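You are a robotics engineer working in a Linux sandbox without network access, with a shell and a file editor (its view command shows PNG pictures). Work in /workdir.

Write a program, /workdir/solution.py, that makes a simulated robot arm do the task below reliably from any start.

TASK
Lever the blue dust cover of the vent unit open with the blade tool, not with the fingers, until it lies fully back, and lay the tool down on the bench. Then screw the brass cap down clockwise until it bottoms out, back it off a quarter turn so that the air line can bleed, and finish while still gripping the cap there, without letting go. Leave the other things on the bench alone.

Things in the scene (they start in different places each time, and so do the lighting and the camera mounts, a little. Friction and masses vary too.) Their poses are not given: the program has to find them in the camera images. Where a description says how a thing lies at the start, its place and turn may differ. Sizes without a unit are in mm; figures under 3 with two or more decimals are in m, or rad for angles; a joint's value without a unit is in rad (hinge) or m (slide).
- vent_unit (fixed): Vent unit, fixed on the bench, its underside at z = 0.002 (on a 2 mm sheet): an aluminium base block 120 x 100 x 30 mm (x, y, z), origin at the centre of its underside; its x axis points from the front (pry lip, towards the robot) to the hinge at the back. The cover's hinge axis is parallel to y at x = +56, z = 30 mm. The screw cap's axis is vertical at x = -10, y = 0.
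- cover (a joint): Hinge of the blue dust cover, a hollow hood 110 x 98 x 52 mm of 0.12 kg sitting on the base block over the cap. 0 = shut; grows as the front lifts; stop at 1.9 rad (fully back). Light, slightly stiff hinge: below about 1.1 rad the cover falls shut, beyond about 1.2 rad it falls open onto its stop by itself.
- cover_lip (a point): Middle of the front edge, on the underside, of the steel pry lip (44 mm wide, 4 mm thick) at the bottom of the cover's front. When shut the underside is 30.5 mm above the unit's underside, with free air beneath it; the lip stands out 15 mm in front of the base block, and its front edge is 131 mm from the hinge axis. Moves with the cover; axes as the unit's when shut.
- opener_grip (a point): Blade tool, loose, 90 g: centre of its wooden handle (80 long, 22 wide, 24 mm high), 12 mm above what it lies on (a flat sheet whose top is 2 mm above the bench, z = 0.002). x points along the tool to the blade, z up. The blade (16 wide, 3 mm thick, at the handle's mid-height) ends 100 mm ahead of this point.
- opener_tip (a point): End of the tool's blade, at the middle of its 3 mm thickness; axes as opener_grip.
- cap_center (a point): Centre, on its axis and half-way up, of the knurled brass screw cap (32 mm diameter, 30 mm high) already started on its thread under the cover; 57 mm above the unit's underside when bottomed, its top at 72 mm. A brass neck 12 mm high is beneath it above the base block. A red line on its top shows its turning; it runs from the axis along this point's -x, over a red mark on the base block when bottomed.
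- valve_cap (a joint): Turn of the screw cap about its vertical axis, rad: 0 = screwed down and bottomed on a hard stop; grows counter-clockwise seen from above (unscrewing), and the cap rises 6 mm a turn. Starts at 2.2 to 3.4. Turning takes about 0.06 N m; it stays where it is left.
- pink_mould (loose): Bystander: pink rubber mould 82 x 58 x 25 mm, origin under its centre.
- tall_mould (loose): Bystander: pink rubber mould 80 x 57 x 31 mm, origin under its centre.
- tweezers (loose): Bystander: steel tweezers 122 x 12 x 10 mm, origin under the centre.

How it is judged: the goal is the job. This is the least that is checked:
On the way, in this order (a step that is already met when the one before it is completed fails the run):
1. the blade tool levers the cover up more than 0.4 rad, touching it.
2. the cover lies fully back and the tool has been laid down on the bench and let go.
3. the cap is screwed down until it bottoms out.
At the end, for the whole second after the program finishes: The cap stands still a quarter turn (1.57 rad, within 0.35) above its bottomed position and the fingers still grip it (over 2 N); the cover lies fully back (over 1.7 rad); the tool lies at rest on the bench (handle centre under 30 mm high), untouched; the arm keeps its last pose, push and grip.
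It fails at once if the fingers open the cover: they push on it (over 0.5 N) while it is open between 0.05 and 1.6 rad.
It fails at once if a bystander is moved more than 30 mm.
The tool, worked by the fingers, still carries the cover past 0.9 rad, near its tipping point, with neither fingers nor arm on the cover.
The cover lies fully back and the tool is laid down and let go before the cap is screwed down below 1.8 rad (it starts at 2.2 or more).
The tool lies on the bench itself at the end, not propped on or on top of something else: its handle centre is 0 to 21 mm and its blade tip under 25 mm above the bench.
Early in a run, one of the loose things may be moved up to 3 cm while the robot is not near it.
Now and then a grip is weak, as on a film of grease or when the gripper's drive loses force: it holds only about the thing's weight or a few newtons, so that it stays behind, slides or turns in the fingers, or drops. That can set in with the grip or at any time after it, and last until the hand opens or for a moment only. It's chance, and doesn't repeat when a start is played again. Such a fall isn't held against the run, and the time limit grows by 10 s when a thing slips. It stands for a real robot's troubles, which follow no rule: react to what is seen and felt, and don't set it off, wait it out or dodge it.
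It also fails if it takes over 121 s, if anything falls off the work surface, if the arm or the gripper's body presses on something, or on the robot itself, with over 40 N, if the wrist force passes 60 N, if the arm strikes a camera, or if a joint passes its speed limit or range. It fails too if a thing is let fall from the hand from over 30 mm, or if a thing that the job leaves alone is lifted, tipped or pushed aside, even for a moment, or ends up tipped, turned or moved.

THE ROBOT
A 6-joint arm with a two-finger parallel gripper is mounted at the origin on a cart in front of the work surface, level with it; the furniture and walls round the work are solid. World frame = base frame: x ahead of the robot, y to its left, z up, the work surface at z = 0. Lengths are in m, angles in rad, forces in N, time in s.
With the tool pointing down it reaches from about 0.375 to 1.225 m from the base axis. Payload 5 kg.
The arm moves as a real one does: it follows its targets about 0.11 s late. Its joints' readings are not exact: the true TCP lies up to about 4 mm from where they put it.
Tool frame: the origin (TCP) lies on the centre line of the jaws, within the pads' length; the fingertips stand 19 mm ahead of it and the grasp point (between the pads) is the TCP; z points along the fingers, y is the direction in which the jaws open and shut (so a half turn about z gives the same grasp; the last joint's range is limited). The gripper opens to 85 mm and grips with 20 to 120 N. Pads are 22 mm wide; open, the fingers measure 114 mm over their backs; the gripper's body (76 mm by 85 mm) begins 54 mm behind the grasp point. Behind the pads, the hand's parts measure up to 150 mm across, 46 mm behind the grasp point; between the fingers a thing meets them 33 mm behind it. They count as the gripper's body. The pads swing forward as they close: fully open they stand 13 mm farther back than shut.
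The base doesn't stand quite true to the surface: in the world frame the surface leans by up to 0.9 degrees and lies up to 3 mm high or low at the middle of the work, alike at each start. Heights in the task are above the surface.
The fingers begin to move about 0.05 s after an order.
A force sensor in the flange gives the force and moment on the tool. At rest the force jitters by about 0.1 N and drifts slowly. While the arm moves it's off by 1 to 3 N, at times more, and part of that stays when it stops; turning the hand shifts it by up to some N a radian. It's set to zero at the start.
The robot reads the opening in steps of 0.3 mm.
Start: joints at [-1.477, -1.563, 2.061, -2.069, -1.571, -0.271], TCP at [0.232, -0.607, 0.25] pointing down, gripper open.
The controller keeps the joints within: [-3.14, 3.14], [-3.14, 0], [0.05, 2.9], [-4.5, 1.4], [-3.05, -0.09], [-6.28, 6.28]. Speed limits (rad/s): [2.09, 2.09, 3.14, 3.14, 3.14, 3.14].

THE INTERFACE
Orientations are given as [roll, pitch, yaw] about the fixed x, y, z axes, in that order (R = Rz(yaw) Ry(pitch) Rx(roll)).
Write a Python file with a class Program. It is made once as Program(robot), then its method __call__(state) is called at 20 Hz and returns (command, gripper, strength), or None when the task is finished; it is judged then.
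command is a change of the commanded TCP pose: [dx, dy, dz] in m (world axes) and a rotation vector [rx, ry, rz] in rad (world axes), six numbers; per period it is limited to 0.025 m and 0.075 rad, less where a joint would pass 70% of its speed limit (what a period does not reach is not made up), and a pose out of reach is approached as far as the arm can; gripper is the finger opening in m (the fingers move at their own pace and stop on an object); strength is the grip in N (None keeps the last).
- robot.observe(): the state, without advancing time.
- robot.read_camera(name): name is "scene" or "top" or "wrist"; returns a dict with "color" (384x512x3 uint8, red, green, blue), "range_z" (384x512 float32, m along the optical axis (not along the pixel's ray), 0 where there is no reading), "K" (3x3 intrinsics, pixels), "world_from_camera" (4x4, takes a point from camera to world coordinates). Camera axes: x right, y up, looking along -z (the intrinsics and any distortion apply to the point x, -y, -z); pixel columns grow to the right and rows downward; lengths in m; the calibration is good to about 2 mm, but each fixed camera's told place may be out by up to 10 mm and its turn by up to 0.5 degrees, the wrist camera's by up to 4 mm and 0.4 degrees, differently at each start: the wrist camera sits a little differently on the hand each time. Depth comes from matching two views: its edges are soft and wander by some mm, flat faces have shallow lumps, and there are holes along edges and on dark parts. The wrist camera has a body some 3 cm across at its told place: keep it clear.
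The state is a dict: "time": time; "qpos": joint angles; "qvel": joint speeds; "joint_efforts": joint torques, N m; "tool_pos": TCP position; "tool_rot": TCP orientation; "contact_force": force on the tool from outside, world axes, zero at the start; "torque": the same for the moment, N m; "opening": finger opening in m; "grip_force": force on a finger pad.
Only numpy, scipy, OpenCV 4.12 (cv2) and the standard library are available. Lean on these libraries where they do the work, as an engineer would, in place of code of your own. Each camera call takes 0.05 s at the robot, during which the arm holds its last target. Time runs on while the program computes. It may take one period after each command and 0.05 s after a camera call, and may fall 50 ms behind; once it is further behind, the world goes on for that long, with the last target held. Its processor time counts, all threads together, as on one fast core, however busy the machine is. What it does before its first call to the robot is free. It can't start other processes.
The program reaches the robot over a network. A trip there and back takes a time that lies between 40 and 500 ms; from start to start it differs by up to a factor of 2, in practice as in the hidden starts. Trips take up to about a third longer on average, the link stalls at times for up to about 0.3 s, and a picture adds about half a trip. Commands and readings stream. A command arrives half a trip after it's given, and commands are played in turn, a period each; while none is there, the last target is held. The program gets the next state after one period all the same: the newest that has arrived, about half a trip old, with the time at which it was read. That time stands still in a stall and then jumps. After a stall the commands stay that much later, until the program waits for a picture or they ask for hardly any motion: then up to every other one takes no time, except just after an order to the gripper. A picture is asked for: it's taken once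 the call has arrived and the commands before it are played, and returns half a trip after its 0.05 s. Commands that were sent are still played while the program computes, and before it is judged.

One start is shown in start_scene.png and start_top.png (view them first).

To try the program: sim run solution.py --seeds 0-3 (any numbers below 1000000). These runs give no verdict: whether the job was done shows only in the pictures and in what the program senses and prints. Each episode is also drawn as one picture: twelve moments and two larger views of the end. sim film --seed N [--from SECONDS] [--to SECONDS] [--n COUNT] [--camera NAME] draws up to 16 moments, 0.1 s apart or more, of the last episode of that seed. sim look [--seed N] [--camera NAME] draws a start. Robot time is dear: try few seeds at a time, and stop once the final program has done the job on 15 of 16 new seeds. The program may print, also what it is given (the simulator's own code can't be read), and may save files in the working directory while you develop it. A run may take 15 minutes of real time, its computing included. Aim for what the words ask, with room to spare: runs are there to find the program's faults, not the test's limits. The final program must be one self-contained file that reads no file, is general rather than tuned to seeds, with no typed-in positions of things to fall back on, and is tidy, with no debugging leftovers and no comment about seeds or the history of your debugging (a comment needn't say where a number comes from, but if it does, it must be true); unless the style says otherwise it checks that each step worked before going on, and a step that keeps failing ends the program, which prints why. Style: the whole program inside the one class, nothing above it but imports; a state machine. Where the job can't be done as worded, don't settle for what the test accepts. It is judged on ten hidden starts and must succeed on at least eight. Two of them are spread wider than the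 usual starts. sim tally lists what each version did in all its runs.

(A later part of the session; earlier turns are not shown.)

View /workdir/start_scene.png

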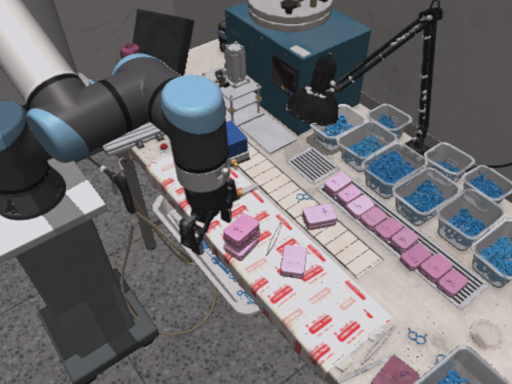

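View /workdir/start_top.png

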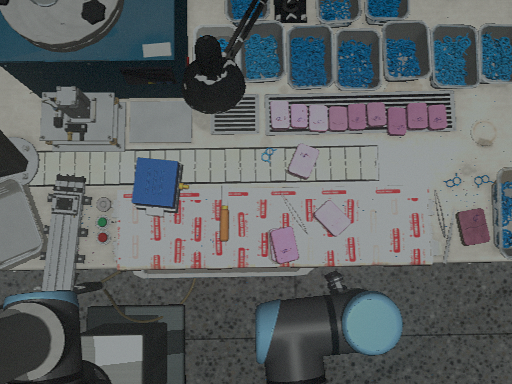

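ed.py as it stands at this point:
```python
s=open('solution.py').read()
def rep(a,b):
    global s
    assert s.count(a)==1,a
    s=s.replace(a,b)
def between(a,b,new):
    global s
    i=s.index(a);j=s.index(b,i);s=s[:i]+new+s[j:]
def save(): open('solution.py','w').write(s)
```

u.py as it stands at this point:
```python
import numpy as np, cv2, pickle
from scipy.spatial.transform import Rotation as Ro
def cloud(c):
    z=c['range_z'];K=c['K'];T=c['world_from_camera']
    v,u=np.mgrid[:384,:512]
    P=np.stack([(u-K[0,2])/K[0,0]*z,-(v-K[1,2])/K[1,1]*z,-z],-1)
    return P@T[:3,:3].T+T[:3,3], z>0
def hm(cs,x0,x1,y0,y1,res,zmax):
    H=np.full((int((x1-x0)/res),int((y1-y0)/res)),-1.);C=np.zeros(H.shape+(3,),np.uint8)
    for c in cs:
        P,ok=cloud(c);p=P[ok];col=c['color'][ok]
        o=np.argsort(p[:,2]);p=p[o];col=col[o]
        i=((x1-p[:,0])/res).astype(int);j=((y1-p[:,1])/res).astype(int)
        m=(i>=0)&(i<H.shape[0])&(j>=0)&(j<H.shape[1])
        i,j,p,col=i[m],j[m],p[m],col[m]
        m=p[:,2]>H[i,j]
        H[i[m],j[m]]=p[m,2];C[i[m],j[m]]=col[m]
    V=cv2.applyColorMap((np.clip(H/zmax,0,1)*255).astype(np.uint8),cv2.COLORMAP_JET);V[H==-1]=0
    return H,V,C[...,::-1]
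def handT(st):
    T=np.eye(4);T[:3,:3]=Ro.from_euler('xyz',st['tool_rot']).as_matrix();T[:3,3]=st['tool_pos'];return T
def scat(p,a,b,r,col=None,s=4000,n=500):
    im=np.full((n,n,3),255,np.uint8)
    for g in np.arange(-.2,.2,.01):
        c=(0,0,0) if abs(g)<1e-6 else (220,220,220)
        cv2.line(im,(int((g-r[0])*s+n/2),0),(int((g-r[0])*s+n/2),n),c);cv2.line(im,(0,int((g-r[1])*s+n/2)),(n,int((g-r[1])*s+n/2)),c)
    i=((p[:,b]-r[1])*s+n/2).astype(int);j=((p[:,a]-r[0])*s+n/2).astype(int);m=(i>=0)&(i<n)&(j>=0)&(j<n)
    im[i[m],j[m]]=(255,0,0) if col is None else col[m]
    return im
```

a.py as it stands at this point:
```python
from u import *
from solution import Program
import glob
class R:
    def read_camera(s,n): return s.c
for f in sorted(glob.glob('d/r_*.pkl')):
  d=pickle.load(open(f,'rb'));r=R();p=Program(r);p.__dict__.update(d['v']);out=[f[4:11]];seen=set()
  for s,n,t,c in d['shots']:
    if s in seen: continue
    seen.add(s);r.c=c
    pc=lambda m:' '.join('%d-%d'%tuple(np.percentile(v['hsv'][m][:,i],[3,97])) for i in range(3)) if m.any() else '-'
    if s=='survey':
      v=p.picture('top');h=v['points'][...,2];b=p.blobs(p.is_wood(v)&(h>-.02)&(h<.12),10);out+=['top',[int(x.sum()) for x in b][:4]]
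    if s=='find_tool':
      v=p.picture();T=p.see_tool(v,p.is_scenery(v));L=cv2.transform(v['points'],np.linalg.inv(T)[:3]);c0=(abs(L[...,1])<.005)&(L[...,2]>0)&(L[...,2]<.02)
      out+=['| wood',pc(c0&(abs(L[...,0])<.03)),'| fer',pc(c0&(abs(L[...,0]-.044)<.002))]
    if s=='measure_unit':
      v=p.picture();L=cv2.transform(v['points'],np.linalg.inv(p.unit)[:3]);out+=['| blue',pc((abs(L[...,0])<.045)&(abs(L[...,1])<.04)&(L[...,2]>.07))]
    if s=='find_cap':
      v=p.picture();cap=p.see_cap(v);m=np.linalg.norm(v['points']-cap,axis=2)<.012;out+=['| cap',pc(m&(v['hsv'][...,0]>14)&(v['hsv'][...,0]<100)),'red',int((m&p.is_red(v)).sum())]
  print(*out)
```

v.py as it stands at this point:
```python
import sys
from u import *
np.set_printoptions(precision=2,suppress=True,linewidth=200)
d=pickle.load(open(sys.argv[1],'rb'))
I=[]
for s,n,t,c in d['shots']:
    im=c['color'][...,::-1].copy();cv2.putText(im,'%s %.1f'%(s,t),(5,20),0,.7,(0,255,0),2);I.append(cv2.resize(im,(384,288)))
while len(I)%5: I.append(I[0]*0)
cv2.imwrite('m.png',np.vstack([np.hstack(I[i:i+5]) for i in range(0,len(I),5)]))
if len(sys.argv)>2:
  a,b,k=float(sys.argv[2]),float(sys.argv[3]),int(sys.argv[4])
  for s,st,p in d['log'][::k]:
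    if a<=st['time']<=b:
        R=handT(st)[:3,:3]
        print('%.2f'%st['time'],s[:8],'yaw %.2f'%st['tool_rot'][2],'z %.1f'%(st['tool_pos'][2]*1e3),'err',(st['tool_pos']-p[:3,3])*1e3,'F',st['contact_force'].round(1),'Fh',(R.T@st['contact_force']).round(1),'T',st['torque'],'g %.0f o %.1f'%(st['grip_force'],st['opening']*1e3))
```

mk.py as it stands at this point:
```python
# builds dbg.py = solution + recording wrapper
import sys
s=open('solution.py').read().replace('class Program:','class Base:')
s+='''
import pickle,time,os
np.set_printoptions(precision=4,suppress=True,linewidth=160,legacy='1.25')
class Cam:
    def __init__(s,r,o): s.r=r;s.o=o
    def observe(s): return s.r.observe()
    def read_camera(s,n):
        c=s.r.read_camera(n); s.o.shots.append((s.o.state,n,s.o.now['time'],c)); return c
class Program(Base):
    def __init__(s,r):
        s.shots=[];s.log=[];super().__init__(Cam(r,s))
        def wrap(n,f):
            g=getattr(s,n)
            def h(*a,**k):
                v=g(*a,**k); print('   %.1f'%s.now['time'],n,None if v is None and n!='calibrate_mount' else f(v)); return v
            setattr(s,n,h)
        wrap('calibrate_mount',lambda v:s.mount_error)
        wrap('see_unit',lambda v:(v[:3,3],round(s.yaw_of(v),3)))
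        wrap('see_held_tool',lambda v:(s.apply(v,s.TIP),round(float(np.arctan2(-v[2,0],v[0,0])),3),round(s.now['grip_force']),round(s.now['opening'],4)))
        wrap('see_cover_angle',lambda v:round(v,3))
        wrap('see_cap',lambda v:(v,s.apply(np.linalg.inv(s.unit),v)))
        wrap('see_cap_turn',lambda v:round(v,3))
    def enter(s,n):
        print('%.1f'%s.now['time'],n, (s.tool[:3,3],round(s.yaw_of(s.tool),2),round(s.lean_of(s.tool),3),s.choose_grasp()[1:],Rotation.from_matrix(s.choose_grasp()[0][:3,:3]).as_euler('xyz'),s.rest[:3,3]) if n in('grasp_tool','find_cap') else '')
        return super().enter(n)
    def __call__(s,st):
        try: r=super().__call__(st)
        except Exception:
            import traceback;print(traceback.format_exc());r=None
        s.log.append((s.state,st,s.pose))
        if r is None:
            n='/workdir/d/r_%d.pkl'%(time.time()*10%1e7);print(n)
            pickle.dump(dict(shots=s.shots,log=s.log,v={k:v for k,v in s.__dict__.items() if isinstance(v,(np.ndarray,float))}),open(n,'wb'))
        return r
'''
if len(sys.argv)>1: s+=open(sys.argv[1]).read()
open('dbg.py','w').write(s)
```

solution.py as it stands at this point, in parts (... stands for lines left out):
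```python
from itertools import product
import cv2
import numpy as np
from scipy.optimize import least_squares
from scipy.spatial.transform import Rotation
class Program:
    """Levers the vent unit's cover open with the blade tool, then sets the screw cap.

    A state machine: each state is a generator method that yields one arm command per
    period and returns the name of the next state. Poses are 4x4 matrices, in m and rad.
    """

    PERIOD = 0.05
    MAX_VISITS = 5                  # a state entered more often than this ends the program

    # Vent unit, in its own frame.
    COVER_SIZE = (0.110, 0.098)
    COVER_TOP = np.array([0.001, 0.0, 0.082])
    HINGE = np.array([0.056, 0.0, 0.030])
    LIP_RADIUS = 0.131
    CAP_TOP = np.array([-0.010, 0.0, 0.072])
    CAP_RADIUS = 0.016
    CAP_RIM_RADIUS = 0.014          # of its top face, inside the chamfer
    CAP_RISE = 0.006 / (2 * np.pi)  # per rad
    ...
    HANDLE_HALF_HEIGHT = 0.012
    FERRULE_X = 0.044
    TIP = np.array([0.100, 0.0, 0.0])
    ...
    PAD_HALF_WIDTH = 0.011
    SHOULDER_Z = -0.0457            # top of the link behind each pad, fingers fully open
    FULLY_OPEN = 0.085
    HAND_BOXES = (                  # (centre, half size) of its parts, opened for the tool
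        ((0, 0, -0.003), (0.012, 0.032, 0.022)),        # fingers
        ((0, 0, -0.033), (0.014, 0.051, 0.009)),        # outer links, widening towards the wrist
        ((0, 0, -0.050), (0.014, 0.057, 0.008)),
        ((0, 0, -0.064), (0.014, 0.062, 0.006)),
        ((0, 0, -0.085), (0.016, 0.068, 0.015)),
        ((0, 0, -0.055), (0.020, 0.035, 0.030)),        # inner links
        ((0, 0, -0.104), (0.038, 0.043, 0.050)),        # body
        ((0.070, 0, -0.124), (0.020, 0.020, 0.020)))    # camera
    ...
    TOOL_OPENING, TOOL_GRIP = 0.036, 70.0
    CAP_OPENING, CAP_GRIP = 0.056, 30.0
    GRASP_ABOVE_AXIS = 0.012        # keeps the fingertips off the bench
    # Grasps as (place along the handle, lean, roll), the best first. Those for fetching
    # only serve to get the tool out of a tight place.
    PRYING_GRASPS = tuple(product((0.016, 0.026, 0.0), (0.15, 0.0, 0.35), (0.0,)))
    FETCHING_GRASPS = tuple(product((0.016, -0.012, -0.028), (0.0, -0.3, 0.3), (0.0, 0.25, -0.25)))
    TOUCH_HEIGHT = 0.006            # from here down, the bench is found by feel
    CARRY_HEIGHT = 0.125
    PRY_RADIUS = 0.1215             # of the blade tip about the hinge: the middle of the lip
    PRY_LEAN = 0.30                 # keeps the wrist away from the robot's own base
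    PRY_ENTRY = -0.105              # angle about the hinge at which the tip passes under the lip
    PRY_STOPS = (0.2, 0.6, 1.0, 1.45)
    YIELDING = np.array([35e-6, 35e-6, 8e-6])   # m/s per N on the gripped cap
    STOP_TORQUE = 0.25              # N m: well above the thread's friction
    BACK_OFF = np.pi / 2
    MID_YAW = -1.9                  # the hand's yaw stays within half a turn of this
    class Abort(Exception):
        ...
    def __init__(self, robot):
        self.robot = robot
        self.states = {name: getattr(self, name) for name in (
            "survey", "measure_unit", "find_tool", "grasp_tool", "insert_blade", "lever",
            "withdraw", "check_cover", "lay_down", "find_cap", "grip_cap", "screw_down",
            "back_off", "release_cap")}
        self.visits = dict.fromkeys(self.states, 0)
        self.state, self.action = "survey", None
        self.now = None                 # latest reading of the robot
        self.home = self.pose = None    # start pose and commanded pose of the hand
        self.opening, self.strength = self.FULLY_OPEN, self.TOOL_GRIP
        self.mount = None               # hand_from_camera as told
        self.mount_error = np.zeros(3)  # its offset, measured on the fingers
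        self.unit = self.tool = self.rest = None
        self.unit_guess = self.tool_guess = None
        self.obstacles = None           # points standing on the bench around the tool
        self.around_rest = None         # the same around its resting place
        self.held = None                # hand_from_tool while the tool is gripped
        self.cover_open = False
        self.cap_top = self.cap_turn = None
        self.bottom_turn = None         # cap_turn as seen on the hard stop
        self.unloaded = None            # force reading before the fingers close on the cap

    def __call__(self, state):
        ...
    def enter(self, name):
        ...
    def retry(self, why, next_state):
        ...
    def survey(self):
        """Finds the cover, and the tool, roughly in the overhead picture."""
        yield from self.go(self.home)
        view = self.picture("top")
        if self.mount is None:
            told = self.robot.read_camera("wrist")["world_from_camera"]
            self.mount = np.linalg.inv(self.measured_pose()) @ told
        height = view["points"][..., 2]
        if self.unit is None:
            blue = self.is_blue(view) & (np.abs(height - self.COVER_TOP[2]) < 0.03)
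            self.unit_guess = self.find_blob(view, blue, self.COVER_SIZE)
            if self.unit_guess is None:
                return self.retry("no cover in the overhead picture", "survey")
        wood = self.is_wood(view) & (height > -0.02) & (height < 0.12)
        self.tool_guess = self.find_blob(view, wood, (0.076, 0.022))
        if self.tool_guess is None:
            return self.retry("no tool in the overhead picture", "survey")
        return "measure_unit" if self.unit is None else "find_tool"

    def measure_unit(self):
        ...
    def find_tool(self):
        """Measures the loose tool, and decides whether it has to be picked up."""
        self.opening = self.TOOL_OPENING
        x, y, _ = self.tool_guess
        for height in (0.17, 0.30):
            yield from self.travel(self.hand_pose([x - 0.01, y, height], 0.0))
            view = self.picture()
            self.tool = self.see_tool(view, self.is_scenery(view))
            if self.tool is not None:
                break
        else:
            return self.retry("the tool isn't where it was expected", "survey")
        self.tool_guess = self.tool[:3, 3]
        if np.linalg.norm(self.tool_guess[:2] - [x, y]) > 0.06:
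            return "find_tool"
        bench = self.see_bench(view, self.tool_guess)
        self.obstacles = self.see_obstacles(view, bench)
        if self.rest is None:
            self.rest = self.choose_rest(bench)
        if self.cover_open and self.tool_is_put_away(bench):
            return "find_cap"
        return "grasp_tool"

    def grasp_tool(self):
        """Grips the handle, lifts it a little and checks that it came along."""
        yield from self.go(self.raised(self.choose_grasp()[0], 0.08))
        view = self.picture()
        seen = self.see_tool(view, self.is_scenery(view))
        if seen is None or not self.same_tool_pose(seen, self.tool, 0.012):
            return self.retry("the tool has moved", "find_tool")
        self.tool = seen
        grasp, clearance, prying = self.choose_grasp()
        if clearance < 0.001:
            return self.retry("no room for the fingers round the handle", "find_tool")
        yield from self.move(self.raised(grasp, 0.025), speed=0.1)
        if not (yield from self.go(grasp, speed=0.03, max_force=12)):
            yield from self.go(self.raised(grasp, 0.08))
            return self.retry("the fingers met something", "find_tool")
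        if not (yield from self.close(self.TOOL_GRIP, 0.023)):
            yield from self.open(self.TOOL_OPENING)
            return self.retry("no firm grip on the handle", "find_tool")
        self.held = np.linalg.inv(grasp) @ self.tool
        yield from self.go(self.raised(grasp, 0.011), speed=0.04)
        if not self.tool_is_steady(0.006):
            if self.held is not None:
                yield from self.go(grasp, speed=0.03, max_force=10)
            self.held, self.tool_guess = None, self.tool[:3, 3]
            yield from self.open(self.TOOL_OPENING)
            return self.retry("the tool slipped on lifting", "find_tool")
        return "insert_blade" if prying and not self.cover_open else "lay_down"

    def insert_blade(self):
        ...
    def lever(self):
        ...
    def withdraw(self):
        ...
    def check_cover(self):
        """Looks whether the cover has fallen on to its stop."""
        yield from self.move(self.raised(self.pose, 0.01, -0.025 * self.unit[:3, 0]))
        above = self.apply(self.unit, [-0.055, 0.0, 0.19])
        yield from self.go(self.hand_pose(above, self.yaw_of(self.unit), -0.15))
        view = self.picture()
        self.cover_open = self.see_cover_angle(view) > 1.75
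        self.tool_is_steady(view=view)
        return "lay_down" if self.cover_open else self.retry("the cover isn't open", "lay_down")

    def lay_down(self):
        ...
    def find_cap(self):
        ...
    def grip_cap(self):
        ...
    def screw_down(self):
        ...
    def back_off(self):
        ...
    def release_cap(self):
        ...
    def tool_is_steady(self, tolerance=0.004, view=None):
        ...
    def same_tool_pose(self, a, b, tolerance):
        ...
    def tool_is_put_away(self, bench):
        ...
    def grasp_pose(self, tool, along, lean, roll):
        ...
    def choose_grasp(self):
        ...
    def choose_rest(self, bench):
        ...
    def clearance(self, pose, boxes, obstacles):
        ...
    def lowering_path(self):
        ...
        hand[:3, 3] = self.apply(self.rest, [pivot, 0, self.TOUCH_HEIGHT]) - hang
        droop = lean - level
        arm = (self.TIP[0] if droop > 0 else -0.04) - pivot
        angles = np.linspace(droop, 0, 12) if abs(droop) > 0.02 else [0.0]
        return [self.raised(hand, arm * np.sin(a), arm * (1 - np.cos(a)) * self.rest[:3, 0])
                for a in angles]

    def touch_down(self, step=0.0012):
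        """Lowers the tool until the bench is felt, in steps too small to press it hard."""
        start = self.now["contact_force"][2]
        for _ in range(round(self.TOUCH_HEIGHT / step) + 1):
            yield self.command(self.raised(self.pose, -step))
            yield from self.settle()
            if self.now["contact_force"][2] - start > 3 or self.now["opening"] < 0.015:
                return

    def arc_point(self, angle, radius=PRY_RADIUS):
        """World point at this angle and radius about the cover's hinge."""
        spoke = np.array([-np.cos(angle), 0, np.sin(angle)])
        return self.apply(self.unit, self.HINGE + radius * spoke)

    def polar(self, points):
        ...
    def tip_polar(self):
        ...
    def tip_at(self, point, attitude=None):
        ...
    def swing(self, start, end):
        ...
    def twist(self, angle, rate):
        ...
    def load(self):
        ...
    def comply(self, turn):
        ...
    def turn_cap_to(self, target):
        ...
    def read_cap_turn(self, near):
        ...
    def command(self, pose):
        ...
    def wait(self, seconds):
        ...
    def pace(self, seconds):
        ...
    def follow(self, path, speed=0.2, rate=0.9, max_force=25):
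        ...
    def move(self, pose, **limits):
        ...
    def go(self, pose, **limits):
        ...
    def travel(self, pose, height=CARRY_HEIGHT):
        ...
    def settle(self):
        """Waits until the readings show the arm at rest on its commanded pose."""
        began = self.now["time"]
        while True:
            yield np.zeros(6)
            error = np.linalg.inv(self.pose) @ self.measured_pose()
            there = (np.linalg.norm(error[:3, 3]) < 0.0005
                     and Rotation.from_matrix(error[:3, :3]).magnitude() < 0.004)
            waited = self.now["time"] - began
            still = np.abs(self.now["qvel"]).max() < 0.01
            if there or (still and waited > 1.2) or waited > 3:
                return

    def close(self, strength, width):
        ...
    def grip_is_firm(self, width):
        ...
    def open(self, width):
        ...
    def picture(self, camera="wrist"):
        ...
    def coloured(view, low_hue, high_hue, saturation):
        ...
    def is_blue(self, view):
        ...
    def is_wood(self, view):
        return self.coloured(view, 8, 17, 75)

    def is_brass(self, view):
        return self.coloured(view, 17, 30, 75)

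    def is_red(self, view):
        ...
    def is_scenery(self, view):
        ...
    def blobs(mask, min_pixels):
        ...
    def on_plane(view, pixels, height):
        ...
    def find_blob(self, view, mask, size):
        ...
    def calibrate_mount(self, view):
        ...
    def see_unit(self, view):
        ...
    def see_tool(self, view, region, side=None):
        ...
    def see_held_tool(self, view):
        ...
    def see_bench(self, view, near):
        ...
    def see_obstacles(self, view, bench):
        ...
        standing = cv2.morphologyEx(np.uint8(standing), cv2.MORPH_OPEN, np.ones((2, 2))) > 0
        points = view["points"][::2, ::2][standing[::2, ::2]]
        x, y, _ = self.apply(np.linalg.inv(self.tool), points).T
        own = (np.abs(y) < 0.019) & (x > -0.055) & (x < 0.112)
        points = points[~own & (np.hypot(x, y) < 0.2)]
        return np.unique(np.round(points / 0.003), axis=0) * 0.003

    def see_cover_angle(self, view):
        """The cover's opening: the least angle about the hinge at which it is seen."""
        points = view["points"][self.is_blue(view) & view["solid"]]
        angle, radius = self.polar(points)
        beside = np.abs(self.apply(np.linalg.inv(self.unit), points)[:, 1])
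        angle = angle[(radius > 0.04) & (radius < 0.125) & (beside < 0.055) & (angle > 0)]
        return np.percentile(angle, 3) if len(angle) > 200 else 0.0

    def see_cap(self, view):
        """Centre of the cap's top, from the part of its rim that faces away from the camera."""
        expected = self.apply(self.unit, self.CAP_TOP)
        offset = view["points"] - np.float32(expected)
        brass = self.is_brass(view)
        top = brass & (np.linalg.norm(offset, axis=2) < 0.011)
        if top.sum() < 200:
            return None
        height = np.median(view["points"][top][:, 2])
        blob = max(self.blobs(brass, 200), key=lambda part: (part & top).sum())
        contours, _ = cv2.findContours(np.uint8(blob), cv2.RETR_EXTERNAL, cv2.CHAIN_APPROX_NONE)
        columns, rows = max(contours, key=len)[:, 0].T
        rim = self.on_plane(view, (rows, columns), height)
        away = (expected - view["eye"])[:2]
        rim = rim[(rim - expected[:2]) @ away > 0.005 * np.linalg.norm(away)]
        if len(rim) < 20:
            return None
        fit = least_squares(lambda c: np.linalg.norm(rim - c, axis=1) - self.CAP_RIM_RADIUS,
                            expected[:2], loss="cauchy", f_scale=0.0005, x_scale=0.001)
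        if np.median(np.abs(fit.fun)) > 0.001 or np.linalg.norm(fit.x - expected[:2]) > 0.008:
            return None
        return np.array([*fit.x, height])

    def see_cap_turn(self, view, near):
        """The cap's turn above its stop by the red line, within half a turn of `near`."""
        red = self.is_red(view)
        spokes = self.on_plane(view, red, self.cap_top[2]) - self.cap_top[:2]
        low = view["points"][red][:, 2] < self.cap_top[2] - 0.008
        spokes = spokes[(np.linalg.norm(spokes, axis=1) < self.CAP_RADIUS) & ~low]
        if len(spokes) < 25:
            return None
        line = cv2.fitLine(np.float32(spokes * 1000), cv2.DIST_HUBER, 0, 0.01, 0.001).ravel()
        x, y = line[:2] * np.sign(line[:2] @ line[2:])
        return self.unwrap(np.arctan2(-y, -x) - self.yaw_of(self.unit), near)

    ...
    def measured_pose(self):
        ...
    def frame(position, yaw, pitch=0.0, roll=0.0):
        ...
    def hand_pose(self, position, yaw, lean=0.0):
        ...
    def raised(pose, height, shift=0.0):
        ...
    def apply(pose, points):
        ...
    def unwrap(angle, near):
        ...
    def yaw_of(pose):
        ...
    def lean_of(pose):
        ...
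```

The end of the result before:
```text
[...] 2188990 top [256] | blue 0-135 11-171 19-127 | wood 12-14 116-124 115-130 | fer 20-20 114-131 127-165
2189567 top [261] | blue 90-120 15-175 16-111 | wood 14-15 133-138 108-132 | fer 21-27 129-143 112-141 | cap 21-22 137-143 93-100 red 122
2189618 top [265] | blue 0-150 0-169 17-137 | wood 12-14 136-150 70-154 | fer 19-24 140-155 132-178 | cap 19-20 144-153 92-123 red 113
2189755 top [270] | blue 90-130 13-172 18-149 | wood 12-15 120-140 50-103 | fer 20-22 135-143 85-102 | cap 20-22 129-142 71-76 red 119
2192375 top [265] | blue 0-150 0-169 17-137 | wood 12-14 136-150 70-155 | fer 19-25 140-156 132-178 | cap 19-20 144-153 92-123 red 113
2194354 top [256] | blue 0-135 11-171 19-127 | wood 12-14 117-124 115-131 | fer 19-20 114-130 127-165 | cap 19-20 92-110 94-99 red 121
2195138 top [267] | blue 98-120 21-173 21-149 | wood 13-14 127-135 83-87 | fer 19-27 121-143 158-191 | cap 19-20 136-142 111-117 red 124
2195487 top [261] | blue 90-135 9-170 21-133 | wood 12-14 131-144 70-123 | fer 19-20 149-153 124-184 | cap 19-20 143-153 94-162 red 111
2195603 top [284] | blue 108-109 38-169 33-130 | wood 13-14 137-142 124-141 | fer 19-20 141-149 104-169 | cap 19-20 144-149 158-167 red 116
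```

```bash
cd /workdir; python3 - <<'E'
from ed import *
rep("self.coloured(view, 17, 30, 75)","self.coloured(view, 17, 35, 60)")
rep("self.coloured(view, 8, 17, 75)","self.coloured(view, 8, 17, 70)")
between("    def touch_down","    def arc_point",'''    def touch_down(self, step=0.00075):
        """Lowers the tool until the bench is felt, in steps too small to press it hard."""
        start = self.now
        for _ in range(round(self.TOUCH_HEIGHT / step) + 1):
            yield self.command(self.raised(self.pose, -step))
            yield from self.settle()
            push = self.now["contact_force"][2] - start["contact_force"][2]
            moment = np.linalg.norm(self.now["torque"] - start["torque"])
            if push > 3 or moment > 0.15 or self.now["opening"] < 0.015:
                return

''')
rep("TOUCH_HEIGHT = 0.006            #","TOUCH_HEIGHT = 0.0045           #")
rep("np.linalg.norm(error[:3, 3]) < 0.0005","np.linalg.norm(error[:3, 3]) < 0.0004")
rep('''            return self.retry("no tool in the overhead picture", "survey")
''','''            return self.retry("no tool in the overhead picture", "survey")
        self.overhead = self.see_overhead(view)
''')
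rep("        self.obstacles = None           # points standing on the bench around the tool\n",
"        self.overhead = None            # points of the tall things behind the work\n        self.obstacles = None           # points of all that the hand must miss around the tool\n")
rep("self.obstacles = self.see_obstacles(view, bench)","self.obstacles = np.vstack([self.overhead, self.see_obstacles(view, bench)])")
rep('''        self.tool = seen
''','''        self.tool = seen
        nearby = self.see_obstacles(view, self.see_bench(view, seen[:3, 3]))
        self.obstacles = np.vstack([self.obstacles, nearby])
''')
rep('''    def see_cover_angle''','''    def see_overhead(self, view):
        """Tall things behind the work, extended downwards since the hand comes from above."""
        points = view["points"][view["solid"]]
        near = np.linalg.norm(points[:, :2] - self.tool_guess[:2], axis=1) < 0.3
        tall = points[near & (points[:, 2] > 0.12) & (points[:, 0] > self.unit_guess[0])]
        swept = np.vstack([tall - [0, 0, drop] for drop in (0.0, 0.04, 0.08, 0.12)])
        return np.unique(np.round(swept / 0.01), axis=0) * 0.01

    def see_cover_angle''')
rep('''        if len(rim) < 20:
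            return None
''','''        if len(rim) < 20:
            return np.array([*expected[:2], height])
''')
between("        if np.median(np.abs(fit.fun))","    def see_cap_turn",'''        good = np.median(np.abs(fit.fun)) < 0.001 and np.linalg.norm(fit.x - expected[:2]) < 0.005
        return np.array([*(fit.x if good else expected[:2]), height])

''')
rep('''"""Centre of the cap's top, from the part of its rim that faces away from the camera."""''','''"""Centre of the cap's top, or None if no cap is seen where the unit has it.

        The far part of its rim, which stands out against the base, refines the place.
        """''')
save()
E
sed -i "s/wrap('see_held_tool',lambda v:(s.apply/wrap('see_held_tool',lambda v:(s.apply/" mk.py
python3 mk.py; sim run dbg.py --seeds 20-25 | grep -v -e 'see_held_tool.*, \(6[789]\|70\),' -e calibrate -e survey -e measure_unit
```

```text
seed 20: ran (60.46 s, 0.1 s of it while the program computed)
  peaks (forces smoothed over 0.04 s; joint_speed as a share of its limit): {'wrist_N': 23.45, 'joint_speed': 0.37}
  printed:
       3.2 see_unit (array([ 0.4939, -0.2435, -0.0033]), -0.248)
    3.2 find_tool 
    5.3 grasp_tool (array([ 0.4273, -0.3822,  0.0096]), -0.03, 0.01, (0.025474825686733205, True), array([ 3.1416,  0.15  , -0.0252]), array([ 0.4269, -0.3972,  0.0098]))
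    11.1 insert_blade 
    17.8 lever 
    25.1 check_cover 
       27.2 see_cover_angle 1.927
    27.2 lay_down 
    34.8 find_tool 
    36.7 find_cap (array([ 0.4259, -0.3964,  0.0099]), -0.01, 0.008, (0.039334711393931715, True), array([ 3.1416,  0.15  , -0.0133]), array([ 0.4269, -0.3972,  0.0098]))
       40.9 see_cap (array([ 0.4845, -0.2414,  0.0717]), array([-0.0096, -0.0003,  0.075 ]))
       40.9 see_cap_turn 3.041
    40.9 grip_cap 
    44.2 screw_down 
       49.8 see_cap_turn 0.193
       52.7 see_cap_turn -0.024
    52.7 back_off 
       56.6 see_cap_turn 1.509
       58.0 see_cap_turn 1.545
    Done: cover open, tool laid down, cap held a quarter turn above its stop.
    /workdir/d/r_2197306.pkl
seed 21: ran (58.61 s, 0.12 s of it while the program computed)
  peaks (forces smoothed over 0.04 s; joint_speed as a share of its limit): {'wrist_N': 18.59, 'joint_speed': 0.36}
  printed:
       3.0 see_unit (array([ 0.4825, -0.2646, -0.0031]), -0.043)
    3.0 find_tool 
    5.1 grasp_tool (array([ 0.4247, -0.4098,  0.0099]), -0.11, -0.003, (0.027656031168438962, True), array([ 3.1416,  0.15  , -0.1097]), array([ 0.4247, -0.4098,  0.0099]))
    10.7 insert_blade 
    17.2 lever 
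    24.0 check_cover 
       25.9 see_cover_angle 1.926
    25.9 lay_down 
    34.0 find_tool 
    35.7 find_cap (array([ 0.4246, -0.4102,  0.0099]), -0.12, 0.003, (0.025738100717247973, True), array([ 3.1416,  0.15  , -0.1177]), array([ 0.4247, -0.4098,  0.0099]))
       39.8 see_cap (array([ 0.4717, -0.264 ,  0.0712]), array([-0.0109,  0.0002,  0.0743]))
       39.8 see_cap_turn 2.429
    39.8 grip_cap 
    43.5 screw_down 
       48.1 see_cap_turn 0.197
       51.0 see_cap_turn -0.027
    51.0 back_off 
       54.9 see_cap_turn 1.497
       56.2 see_cap_turn 1.546
    Done: cover open, tool laid down, cap held a quarter turn above its stop.
    /workdir/d/r_2197291.pkl
seed 22: ran (65.31 s, 0.1 s of it while the program computed)
  peaks (forces smoothed over 0.04 s; joint_speed as a share of its limit): {'wrist_N': 9.46, 'joint_speed': 0.37}
  printed:
       3.6 see_unit (array([ 0.4983, -0.1917, -0.0031]), -0.057)
    3.6 find_tool 
    6.3 grasp_tool (array([ 0.4618, -0.3473,  0.0099]), 0.08, -0.002, (0.034055831543139334, True), array([3.1416, 0.15  , 0.0801]), array([ 0.463 , -0.3623,  0.0099]))
    12.7 insert_blade 
    20.2 lever 
    27.9 check_cover 
       30.2 see_cover_angle 1.913
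    30.2 lay_down 
    39.0 find_tool 
    40.9 find_cap (array([ 0.4627, -0.3622,  0.01  ]), 0.08, -0.002, (0.049276129096794755, True), array([3.1416, 0.15  , 0.0835]), array([ 0.463 , -0.3623,  0.0099]))
       45.2 see_cap (array([ 0.4873, -0.1917,  0.0707]), array([-0.0109, -0.0006,  0.0738]))
       45.2 see_cap_turn 2.263
    45.2 grip_cap 
    49.6 screw_down 
       53.9 see_cap_turn 0.196
       57.0 see_cap_turn -0.024
    57.0 back_off 
       61.1 see_cap_turn 1.503
       62.6 see_cap_turn 1.548
    Done: cover open, tool laid down, cap held a quarter turn above its stop.
    /workdir/d/r_2197387.pkl
seed 23: ran (58.48 s, 0.12 s of it while the program computed)
  peaks (forces smoothed over 0.04 s; joint_speed as a share of its limit): {'wrist_N': 22.58, 'joint_speed': 0.38}
  printed:
       3.2 see_unit (array([ 0.5039, -0.2038, -0.004 ]), -0.352)
    3.2 find_tool 
    5.3 grasp_tool (array([ 0.4133, -0.3606,  0.009 ]), -0.37, 0.005, (0.04859573324925256, True), array([ 3.1416,  0.15  , -0.37  ]), array([ 0.4133, -0.3606,  0.0091]))
    11.0 insert_blade 
    17.7 lever 
    24.4 check_cover 
       26.3 see_cover_angle 1.93
    26.3 lay_down 
    32.9 find_tool 
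    34.7 find_cap (array([ 0.4128, -0.3597,  0.0092]), -0.37, 0.003, (0.04912177573430948, True), array([ 3.1416,  0.15  , -0.3745]), array([ 0.4133, -0.3606,  0.0091]))
       38.8 see_cap (array([ 0.4944, -0.1995,  0.0713]), array([-0.0104,  0.0008,  0.0753]))
       38.8 see_cap_turn 3.053
    38.8 grip_cap 
    42.2 screw_down 
       47.9 see_cap_turn 0.205
       50.9 see_cap_turn -0.026
    50.9 back_off 
       54.8 see_cap_turn 1.509
       56.1 see_cap_turn 1.542
    Done: cover open, tool laid down, cap held a quarter turn above its stop.
    /workdir/d/r_2197306.pkl
seed 24: ran (116.52 s, 0.57 s of it while the program computed)
  peaks (forces smoothed over 0.04 s; joint_speed as a share of its limit): {'wrist_N': 17.98, 'joint_speed': 0.37}
  printed:
       3.0 see_unit (array([ 0.5015, -0.2614, -0.0032]), -0.282)
    3.0 find_tool 
    4.9 grasp_tool (array([ 0.428 , -0.3896,  0.0092]), -0.42, 0.002, (0.030979267307854625, True), array([ 3.1416,  0.15  , -0.4203]), array([ 0.428 , -0.3896,  0.0093]))
    10.5 insert_blade 
    17.0 lever 
    23.8 check_cover 
       25.7 see_cover_angle 0.0
    25.7 s, check_cover: the cover isn't open
    25.7 lay_down 
    33.5 find_tool 
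    35.4 grasp_tool (array([ 0.4283, -0.3879,  0.0097]), -0.42, -0.001, (0.03187719900448819, True), array([ 3.1416,  0.15  , -0.4233]), array([ 0.428 , -0.3896,  0.0093]))
       40.9 see_held_tool (array([ 0.0852, -0.0002,  0.    ]), 0.142, 22, 0.0215)
    42.6 s, grasp_tool: the tool slipped on lifting
    42.6 find_tool 
    44.6 grasp_tool (array([ 0.4284, -0.3874,  0.0096]), -0.41, -0.003, (0.03180631334960623, True), array([ 3.1416,  0.15  , -0.411 ]), array([ 0.428 , -0.3896,  0.0093]))
    50.2 insert_blade 
    56.7 lever 
    63.3 check_cover 
       65.2 see_cover_angle 0.0
    65.2 s, check_cover: the cover isn't open
    65.2 lay_down 
    73.0 find_tool 
    75.0 grasp_tool (array([ 0.4282, -0.3877,  0.0096]), -0.42, -0.002, (0.03311343958200851, True), array([ 3.1416,  0.15  , -0.421 ]), array([ 0.428 , -0.3896,  0.0093]))
       80.5 see_held_tool (array([ 0.0879, -0.0003,  0.0103]), 0.145, 7, 0.0218)
    82.3 s, grasp_tool: the tool slipped on lifting
    82.3 find_tool 
    84.2 grasp_tool (array([ 0.4295, -0.3877,  0.0097]), -0.42, 0.002, (0.03295441961842151, True), array([ 3.1416,  0.15  , -0.42  ]), array([ 0.428 , -0.3896,  0.0093]))
    89.8 insert_blade 
    96.4 lever 
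    103.0 check_cover 
       104.9 see_cover_angle 0.0
    104.9 s, check_cover: the cover isn't open
    104.9 lay_down 
    112.7 find_tool 
    114.6 grasp_tool (array([ 0.4283, -0.3878,  0.0096]), -0.42, -0.001, (0.03157909915784592, True), array([ 3.1416,  0.15  , -0.4233]), array([ 0.428 , -0.3896,  0.0093]))
    Stopped in state grasp_tool: still no success after 5 tries
    /workdir/d/r_2198976.pkl
seed 25: ran (64.27 s, 0.06 s of it while the program computed)
  peaks (forces smoothed over 0.04 s; joint_speed as a share of its limit): {'wrist_N': 15.29, 'joint_speed': 0.37}
  printed:
       3.3 see_unit (array([ 0.4971, -0.2592, -0.0027]), -0.301)
    3.3 find_tool 
    5.8 grasp_tool (array([ 0.4069, -0.3638,  0.0098]), -0.17, -0.003, (0.010637130050774712, True), array([ 3.1416,  0.    , -0.1709]), array([ 0.4018, -0.3933,  0.01  ]))
    12.1 insert_blade 
    18.9 lever 
    26.5 check_cover 
       28.7 see_cover_angle 1.925
    28.7 lay_down 
    38.1 find_tool 
    40.0 find_cap (array([ 0.4019, -0.3921,  0.01  ]), -0.18, -0.003, (0.0218438949464428, True), array([ 3.1416,  0.15  , -0.175 ]), array([ 0.4018, -0.3933,  0.01  ]))
       44.3 see_cap (array([ 0.4872, -0.2571,  0.0712]), array([-0.0101, -0.0009,  0.0739]))
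       44.3 see_cap_turn 2.348
    44.3 grip_cap 
    48.3 screw_down 
       52.8 see_cap_turn 0.195
       56.0 see_cap_turn -0.025
    56.0 back_off 
       60.1 see_cap_turn 1.497
       61.6 see_cap_turn 1.545
    Done: cover open, tool laid down, cap held a quarter turn above its stop.
    /workdir/d/r_2198109.pkl
seed 20 drawn, picture: /workdir/pics/film_24_20.png
seed 21 drawn, picture: /workdir/pics/film_24_21.png
seed 22 drawn, picture: /workdir/pics/film_24_22.png
seed 23 drawn, picture: /workdir/pics/film_24_23.png
seed 24 drawn, picture: /workdir/pics/film_24_24.png
seed 25 drawn, picture: /workdir/pics/film_24_25.png
6 run
```

```bash
cd /workdir; cat > a.py <<'E'
from u import *
from solution import Program
class R:
    def read_camera(s,n): return s.c
I=[]
for f in ('2198976','2198109'):
  d=pickle.load(open(f'd/r_{f}.pkl','rb'));r=R();p=Program(r);p.__dict__.update(d['v'])
  c=[s[3] for s in d['shots'] if s[0]=='check_cover'][0];r.c=c;v=p.picture()
  a,rad=p.polar(v['points'].reshape(-1,3));a=a.reshape(384,512);rad=rad.reshape(384,512)
  m=(abs(a-2)<.4)&(rad>.04)&(rad<.125)
  print(m.sum(),(m&v['solid']).sum(),(m&p.is_blue(v)).sum(),np.percentile(v['hsv'][m],[5,50,95],axis=0), np.percentile(v['hsv'][:20,230:290].reshape(-1,3),[5,50,95],axis=0))
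  z=np.nan_to_num(v['points'][...,2]);V=cv2.applyColorMap((np.clip(z/.2,0,1)*255).astype(np.uint8),cv2.COLORMAP_JET);V[c['range_z']==0]=0
  I.append(np.hstack([c['color'][...,::-1],V,np.dstack([p.is_blue(v),v['solid'],m]).astype(np.uint8)*255]))
cv2.imwrite('m.png',np.vstack(I))
E
python3 a.py
```

View /workdir/m.png

```text
400 182 395 [[107.   119.    28.  ]
 [109.   149.    34.  ]
 [113.   170.    47.05]] [[107. 135.  33.]
 [108. 166.  60.]
 [111. 177.  76.]]
694 394 681 [[105. 128.  37.]
 [107. 148.  44.]
 [109. 163.  56.]] [[106. 144.  52.]
 [107. 155.  54.]
 [108. 167.  63.]]
```

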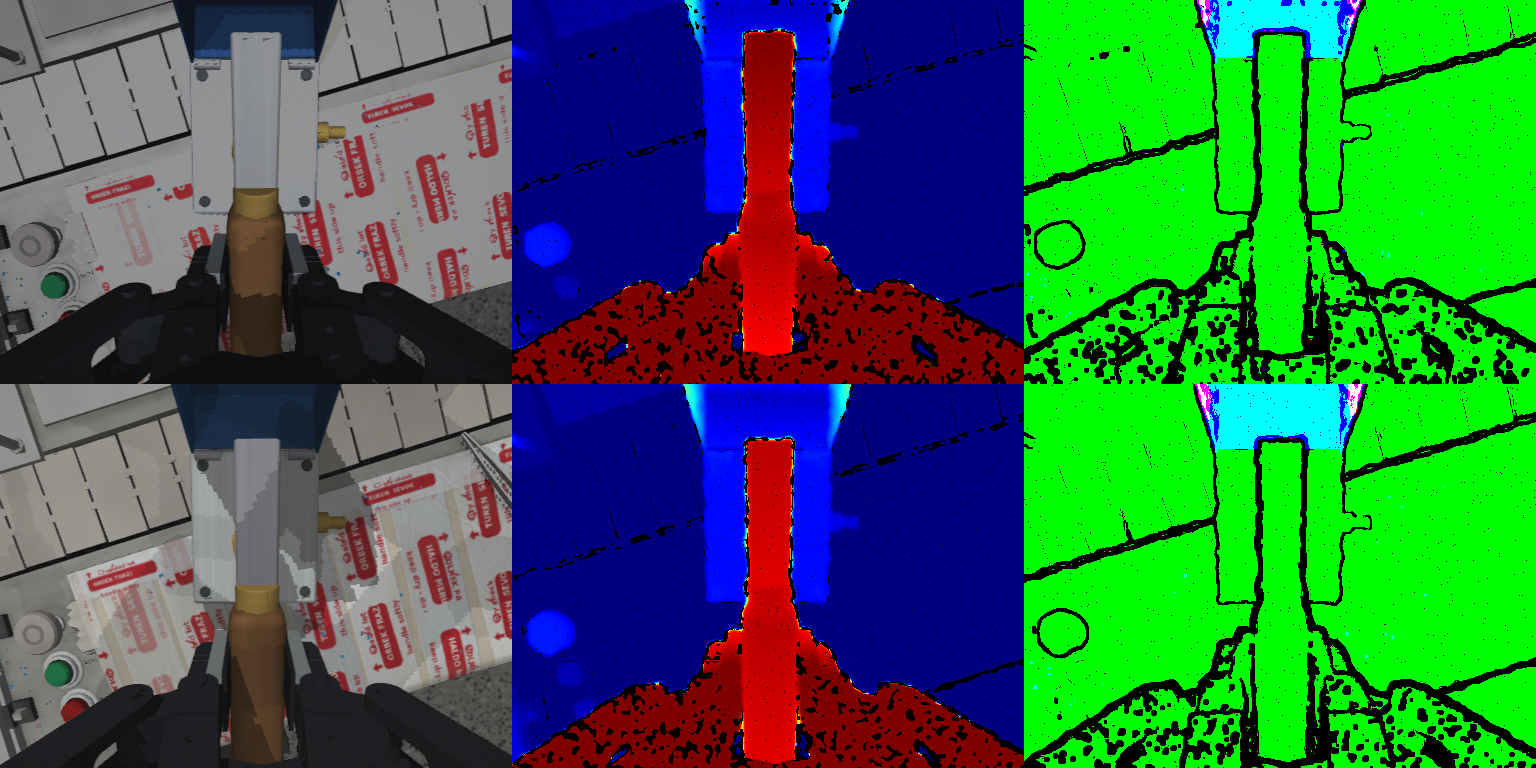

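```bash
cd /workdir; python3 - <<'E'
from ed import *
rep("[-0.055, 0.0, 0.19]","[-0.04, 0.0, 0.19]")
rep("self.yaw_of(self.unit), -0.15)","self.yaw_of(self.unit), -0.25)")
rep("(radius > 0.04)","(radius > 0.03)")
rep("if len(angle) > 200 else","if len(angle) > 50 else")
rep("MAX_VISITS = 5 ","MAX_VISITS = 7 ")
save()
m=open('mk.py').read().replace("n='/workdir/d/r_%d.pkl'%(time.time()*10%1e7)","n='/workdir/d/r_%d.pkl'%(time.time()*1000%1e9)")
open('mk.py','w').write(m)
E
cat > inj4.py <<'E'

P0=Program
class Program(P0):
    k=0
    def choose_grasp(s):
        if s.visits['lay_down']==0: return s.grasp_pose(s.tool,0.016,-0.3,0.0),0.02,True
        return super().choose_grasp()
    def tool_is_steady(s,*a,**k):
        ok=super().tool_is_steady(*a,**k)
        if s.state=='lever':
            s.k+=1
            if s.k==2: return False
        return ok
    def clearance(s,*a):
        return 0 if s.state=='lay_down' and s.visits['lay_down']==1 else super().clearance(*a)
E
python3 mk.py inj4.py; sim run dbg.py --seeds 24 | tee o.txt; f=$(grep -o 'd/r_.*pkl' o.txt); python3 v.py $f 27 42 6 | cut -c1-160
```

```text
seed 24: ran (118.38 s, 0.34 s of it while the program computed)
  peaks (forces smoothed over 0.04 s; joint_speed as a share of its limit): {'wrist_N': 16.51, 'joint_speed': 0.37}
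  printed:
    0.0 survey 
    0.3 measure_unit 
       3.0 calibrate_mount [ 0.0026 -0.0023  0.0006]
       3.0 see_unit (array([ 0.5015, -0.2614, -0.0032]), -0.282)
    3.0 find_tool 
    4.9 grasp_tool (array([ 0.428 , -0.3896,  0.0092]), -0.42, 0.002, (0.02, True), array([ 3.1416, -0.3   , -0.4203]), array([ 0.428 , -0.3896,  0.0093]))
       10.6 see_held_tool (array([ 0.0764, -0.0001,  0.0369]), -0.305, 69, 0.0204)
    10.6 insert_blade 
       13.8 see_held_tool (array([ 0.0775, -0.0001,  0.0334]), -0.222, 74, 0.0201)
    13.8 s, insert_blade: the tool slipped on the way
    13.8 lay_down 
       17.3 see_held_tool (array([ 0.0773, -0.0001,  0.0338]), -0.227, 74, 0.0201)
    23.9 find_tool 
    25.8 grasp_tool (array([ 0.4296, -0.3889,  0.0097]), -0.41, 0.002, (0.028749886288946886, True), array([ 3.1416,  0.15  , -0.4135]), array([ 0.428 , -0.3896,  0.0093]))
       31.5 see_held_tool (array([0.0851, 0.    , 0.0002]), 0.142, 69, 0.0204)
    31.5 insert_blade 
       35.0 see_held_tool (array([ 0.0853, -0.0001,  0.0001]), 0.143, 69, 0.0204)
    38.0 lever 
       39.2 see_held_tool (array([ 0.0853, -0.0001,  0.0003]), 0.14, 69, 0.0204)
       40.9 see_held_tool (array([ 0.0852, -0.    ,  0.0002]), 0.142, 69, 0.0204)
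    40.9 s, lever: the tool slipped
    40.9 withdraw 
       44.5 see_held_tool (array([ 0.0852, -0.0002,  0.    ]), 0.144, 69, 0.0204)
    44.5 lay_down 
       48.2 see_held_tool (array([ 0.0853, -0.0001,  0.    ]), 0.144, 69, 0.0204)
    53.3 find_tool 
    55.2 grasp_tool (array([ 0.4281, -0.3879,  0.0097]), -0.41, 0.002, (0.028259851481482277, True), array([ 3.1416,  0.15  , -0.4147]), array([ 0.428 , -0.3896,  0.0093]))
       60.8 see_held_tool (array([ 0.087 , -0.0001,  0.0105]), 0.145, 6, 0.0218)
    62.5 s, grasp_tool: the tool slipped on lifting
    62.5 find_tool 
    64.4 grasp_tool (array([ 0.4282, -0.3874,  0.0096]), -0.42, -0.001, (0.027868757842894987, True), array([ 3.1416,  0.15  , -0.4151]), array([ 0.428 , -0.3896,  0.0093]))
       70.0 see_held_tool (array([ 0.0851, -0.0001,  0.    ]), 0.144, 69, 0.0204)
    70.0 insert_blade 
       73.7 see_held_tool (array([ 0.0851, -0.0001,  0.0001]), 0.144, 69, 0.0204)
    76.6 lever 
       77.8 see_held_tool (array([ 0.0853, -0.0001,  0.0001]), 0.143, 69, 0.0204)
       79.6 see_held_tool (array([ 0.0854, -0.0001,  0.0002]), 0.142, 69, 0.0204)
       81.3 see_held_tool (array([ 0.0852, -0.0001,  0.0002]), 0.142, 69, 0.0204)
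       83.2 see_held_tool (array([ 0.0853, -0.0002,  0.0002]), 0.143, 69, 0.0204)
    83.2 check_cover 
       85.2 see_cover_angle 1.932
       85.2 see_held_tool (array([ 0.0853, -0.0001,  0.0004]), 0.14, 69, 0.0204)
    85.2 lay_down 
       87.9 see_held_tool (array([0.0851, 0.    , 0.0002]), 0.142, 69, 0.0204)
    92.9 find_tool 
    94.8 find_cap (array([ 0.4283, -0.3881,  0.0097]), -0.42, -0.0, (0.03094898302812325, True), array([ 3.1416,  0.15  , -0.4212]), array([ 0.428 , -0.3896,  0.0093]))
       99.0 see_cap (array([ 0.4916, -0.2596,  0.0717]), array([-0.01  , -0.001 ,  0.0749]))
       99.0 see_cap_turn 3.094
    99.0 grip_cap 
    102.3 screw_down 
       108.0 see_cap_turn 0.202
       110.8 see_cap_turn -0.021
    110.8 back_off 
       114.7 see_cap_turn 1.502
       116.0 see_cap_turn 1.545
    Done: cover open, tool laid down, cap held a quarter turn above its stop.
    /workdir/d/r_220112723.pkl
seed 24 drawn, picture: /workdir/pics/film_25_24.png
1 run
27.02 grasp_to yaw -0.29 z 122.2 err [-7.86  1.66 20.53] F [-0.3 -1.6  0.1] Fh [ 0.1  1.6 -0.1] T [-0.09 -0.23  0.07] g 0 o 35.9
27.34 grasp_to yaw -0.41 z 102.0 err [-0.16  0.07  0.7 ] F [ 0.3 -2.4  0.5] Fh [ 1.1  2.  -0.7] T [-0.12 -0.28  0.04] g 0 o 35.9
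28.01 grasp_to yaw -0.41 z 101.5 err [ 0.05  0.53 20.79] F [ 0.4 -2.6  1.1] Fh [ 1.2  2.2 -1.3] T [-0.12 -0.25  0.06] g 0 o 35.9
28.30 grasp_to yaw -0.41 z 87.0 err [ 0.17  0.79 36.23] F [ 0.6 -1.2  1.8] Fh [ 0.7  0.9 -1.9] T [-0.12 -0.25  0.05] g 0 o 35.9
28.61 grasp_to yaw -0.41 z 55.2 err [-0.04  0.28  9.35] F [ 1.4 -2.4  0.3] Fh [ 2.2  1.6 -0.7] T [-0.14 -0.27  0.05] g 0 o 35.9
28.89 grasp_to yaw -0.42 z 46.6 err [-0.02  0.04  8.63] F [ 1.  -2.2  0.2] Fh [ 1.8  1.6 -0.4] T [-0.13 -0.26  0.05] g 0 o 35.9
29.12 grasp_to yaw -0.42 z 42.6 err [ 0.03 -0.03 15.25] F [ 0.4 -2.2  0.4] Fh [ 1.2  1.9 -0.5] T [-0.13 -0.26  0.06] g 0 o 35.9
29.51 grasp_to yaw -0.42 z 31.7 err [ 0.03 -0.03  9.73] F [ 0.4 -2.3  0.8] Fh [ 1.2  1.9 -1. ] T [-0.13 -0.26  0.04] g 0 o 35.9
29.80 grasp_to yaw -0.42 z 23.6 err [-0.02  0.02  1.73] F [ 1.2 -2.   0.5] Fh [ 1.8  1.3 -0.8] T [-0.12 -0.27  0.05] g 0 o 35.9
30.11 grasp_to yaw -0.42 z 21.9 err [-0.01  0.01 -0.  ] F [ 0.6 -2.2  0.3] Fh [ 1.4  1.8 -0.5] T [-0.13 -0.27  0.05] g 0 o 35.9
30.41 grasp_to yaw -0.42 z 22.1 err [ 0.16 -0.25  0.25] F [ 0.5 -1.7  4.8] Fh [ 0.4  1.4 -4.9] T [ 0.05 -0.07  0.04] g 69 o 20.4
30.71 grasp_to yaw -0.42 z 22.1 err [ 0.16 -0.24 -1.38] F [ 0.6 -1.7  5.3] Fh [ 0.5  1.3 -5.4] T [ 0.01 -0.09  0.04] g 69 o 20.4
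31.01 grasp_to yaw -0.42 z 22.5 err [-0.04  0.05 -9.7 ] F [ 1.  -2.4 -0.7] Fh [2.  1.8 0.4] T [-0.14 -0.31  0.05] g 69 o 20.4
31.28 grasp_to yaw -0.42 z 29.6 err [-0.02  0.03 -3.27] F [ 1.2 -2.  -1.2] Fh [2.1 1.3 0.9] T [-0.15 -0.33  0.05] g 69 o 20.4
31.98 insert_b yaw -0.42 z 32.8 err [ -0.03   0.06 -13.09] F [ 0.7 -2.8 -1.4] Fh [1.9 2.3 1.1] T [-0.16 -0.33  0.05] g 69 o 20.4
32.25 insert_b yaw -0.42 z 36.9 err [ -0.17   0.23 -67.76] F [ 1.4 -2.3 -2.6] Fh [2.5 1.5 2.2] T [-0.17 -0.35  0.05] g 69 o 20.4
32.58 insert_b yaw -0.42 z 90.5 err [  0.44  -0.72 -34.5 ] F [ 0.9 -0.7 -0.1] Fh [ 1.1  0.3 -0.1] T [-0.15 -0.3   0.06] g 69 o 20.4
32.88 insert_b yaw -0.41 z 123.9 err [ 17.23 -29.48  -1.08] F [ 0.2 -2.4 -1. ] Fh [1.3 2.1 0.8] T [-0.2  -0.35  0.06] g 69 o 20.4
33.18 insert_b yaw -0.40 z 125.0 err [ 38.91 -66.92  -0.01] F [ 1.3 -2.5 -0.8] Fh [2.3 1.8 0.5] T [-0.28 -0.4   0.08] g 69 o 20.4
33.48 insert_b yaw -0.36 z 125.0 err [ 42.5  -72.89   0.02] F [ 0.3 -2.3  0.5] Fh [ 0.9  2.1 -0.7] T [-0.17 -0.43  0.07] g 69 o 20.4
33.76 insert_b yaw -0.32 z 125.1 err [ 31.8  -54.46   0.06] F [ 1.5 -2.3 -0.7] Fh [2.2 1.7 0.2] T [-0.18 -0.55  0.07] g 69 o 20.4
34.05 insert_b yaw -0.29 z 124.9 err [  6.4  -10.85   8.19] F [ 0.3 -1.8 -0.3] Fh [0.9 1.6 0. ] T [-0.07 -0.56  0.05] g 69 o 20.4
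34.38 insert_b yaw -0.28 z 120.8 err [ 0.12 -0.12 41.1 ] F [ 1.7 -2.8  0.6] Fh [ 2.1  2.2 -1.3] T [-0.17 -0.6   0.07] g 69 o 20.4
34.67 insert_b yaw -0.28 z 89.5 err [ 0.06 -0.05 22.72] F [ 0.3 -3.2 -0.9] Fh [1.4 3.  0.5] T [-0.18 -0.65  0.07] g 69 o 20.4
34.98 insert_b yaw -0.28 z 67.6 err [-0.14  0.16  0.84] F [ 1.2 -2.3 -0.6] Fh [1.9 1.9 0.1] T [-0.18 -0.65  0.06] g 69 o 20.4
35.66 insert_b yaw -0.28 z 66.8 err [0.01 0.06 5.15] F [ 1.4 -2.4 -0.1] Fh [ 1.9  1.9 -0.5] T [-0.19 -0.63  0.06] g 69 o 20.4
35.93 insert_b yaw -0.28 z 63.9 err [ 0.11  0.05 15.57] F [ 1.4 -3.   0.4] Fh [ 1.9  2.5 -1. ] T [-0.19 -0.63  0.06] g 69 o 20.4
36.25 insert_b yaw -0.28 z 51.6 err [ 0.09  0.07 13.48] F [ 2.4 -2.8 -0.1] Fh [ 3.   2.  -0.8] T [-0.19 -0.63  0.07] g 69 o 20.4
36.56 insert_b yaw -0.28 z 39.6 err [-0.03  0.08  2.81] F [ 1.7 -2.2 -0.5] Fh [ 2.3  1.7 -0.2] T [-0.18 -0.65  0.07] g 69 o 20.4
36.86 insert_b yaw -0.28 z 36.8 err [-1.36  0.44 -0.16] F [ 1.3 -2.7 -0.4] Fh [ 2.   2.2 -0.3] T [-0.19 -0.64  0.07] g 69 o 20.4
37.12 insert_b yaw -0.28 z 36.8 err [-11.42   3.39  -1.29] F [ 1.7 -3.3 -0.1] Fh [ 2.4  2.7 -0.6] T [-0.19 -0.62  0.06] g 69 o 20.4
37.46 insert_b yaw -0.28 z 37.7 err [-13.53   3.97  -1.52] F [ 1.6 -3.5 -1. ] Fh [2.7 2.9 0.2] T [-0.18 -0.63  0.07] g 69 o 20.4
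37.75 insert_b yaw -0.28 z 39.0 err [-3.32  0.97 -0.38] F [ 1.  -2.3 -1. ] Fh [1.9 1.9 0.5] T [-0.19 -0.67  0.07] g 69 o 20.4
38.04 lever yaw -0.28 z 39.3 err [ 0.11 -0.01 -2.11] F [ 1.2 -2.8 -0.5] Fh [ 2.   2.3 -0.1] T [-0.19 -0.64  0.08] g 69 o 20.4
38.35 lever yaw -0.28 z 40.1 err [  0.35  -0.06 -17.78] F [ 1.1 -2.7 -0.6] Fh [1.9 2.3 0. ] T [-0.2  -0.66  0.07] g 69 o 20.4
38.66 lever yaw -0.28 z 52.9 err [ -1.97   0.66 -21.32] F [ 1.  -2.5 -2.1] Fh [2.2 2.1 1.5] T [-0.19 -0.67  0.06] g 69 o 20.4
38.95 lever yaw -0.28 z 71.0 err [-0.83  0.27 -5.21] F [ 1.1 -1.9 -1.4] Fh [2.  1.5 0.9] T [-0.18 -0.65  0.06] g 69 o 20.4
39.63 lever yaw -0.28 z 76.2 err [-0.46  0.14 -1.98] F [ 1.3 -2.8 -1.5] Fh [2.3 2.3 0.8] T [-0.21 -0.63  0.07] g 69 o 20.4
39.93 lever yaw -0.28 z 77.4 err [ -4.32   1.34 -15.64] F [ 1.4 -3.  -1.8] Fh [2.7 2.5 1.1] T [-0.21 -0.64  0.07] g 69 o 20.4
40.23 lever yaw -0.28 z 89.5 err [ -9.37   2.82 -22.31] F [ 0.8 -3.4 -2.2] Fh [2.3 3.  1.6] T [-0.15 -0.63  0.07] g 69 o 20.4
40.53 lever yaw -0.28 z 108.5 err [ -6.94   2.06 -12.25] F [ 0.8 -2.1 -1.5] Fh [1.8 1.7 1.1] T [-0.16 -0.61  0.05] g 69 o 20.4
40.83 lever yaw -0.28 z 119.8 err [-0.69  0.21 -1.13] F [ 1.  -2.6 -1.4] Fh [2.1 2.2 0.8] T [-0.18 -0.62  0.08] g 69 o 20.4
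41.47 withdraw yaw -0.28 z 120.8 err [-0.17  0.05 -0.01] F [ 1.2 -2.9 -1.5] Fh [2.3 2.5 0.8] T [-0.21 -0.59  0.07] g 69 o 20.4
41.79 withdraw yaw -0.28 z 120.8 err [ 1.63 -0.44  2.74] F [ 0.9 -2.4 -1.3] Fh [1.8 2.1 0.8] T [-0.18 -0.58  0.07] g 69 o 20.4
```

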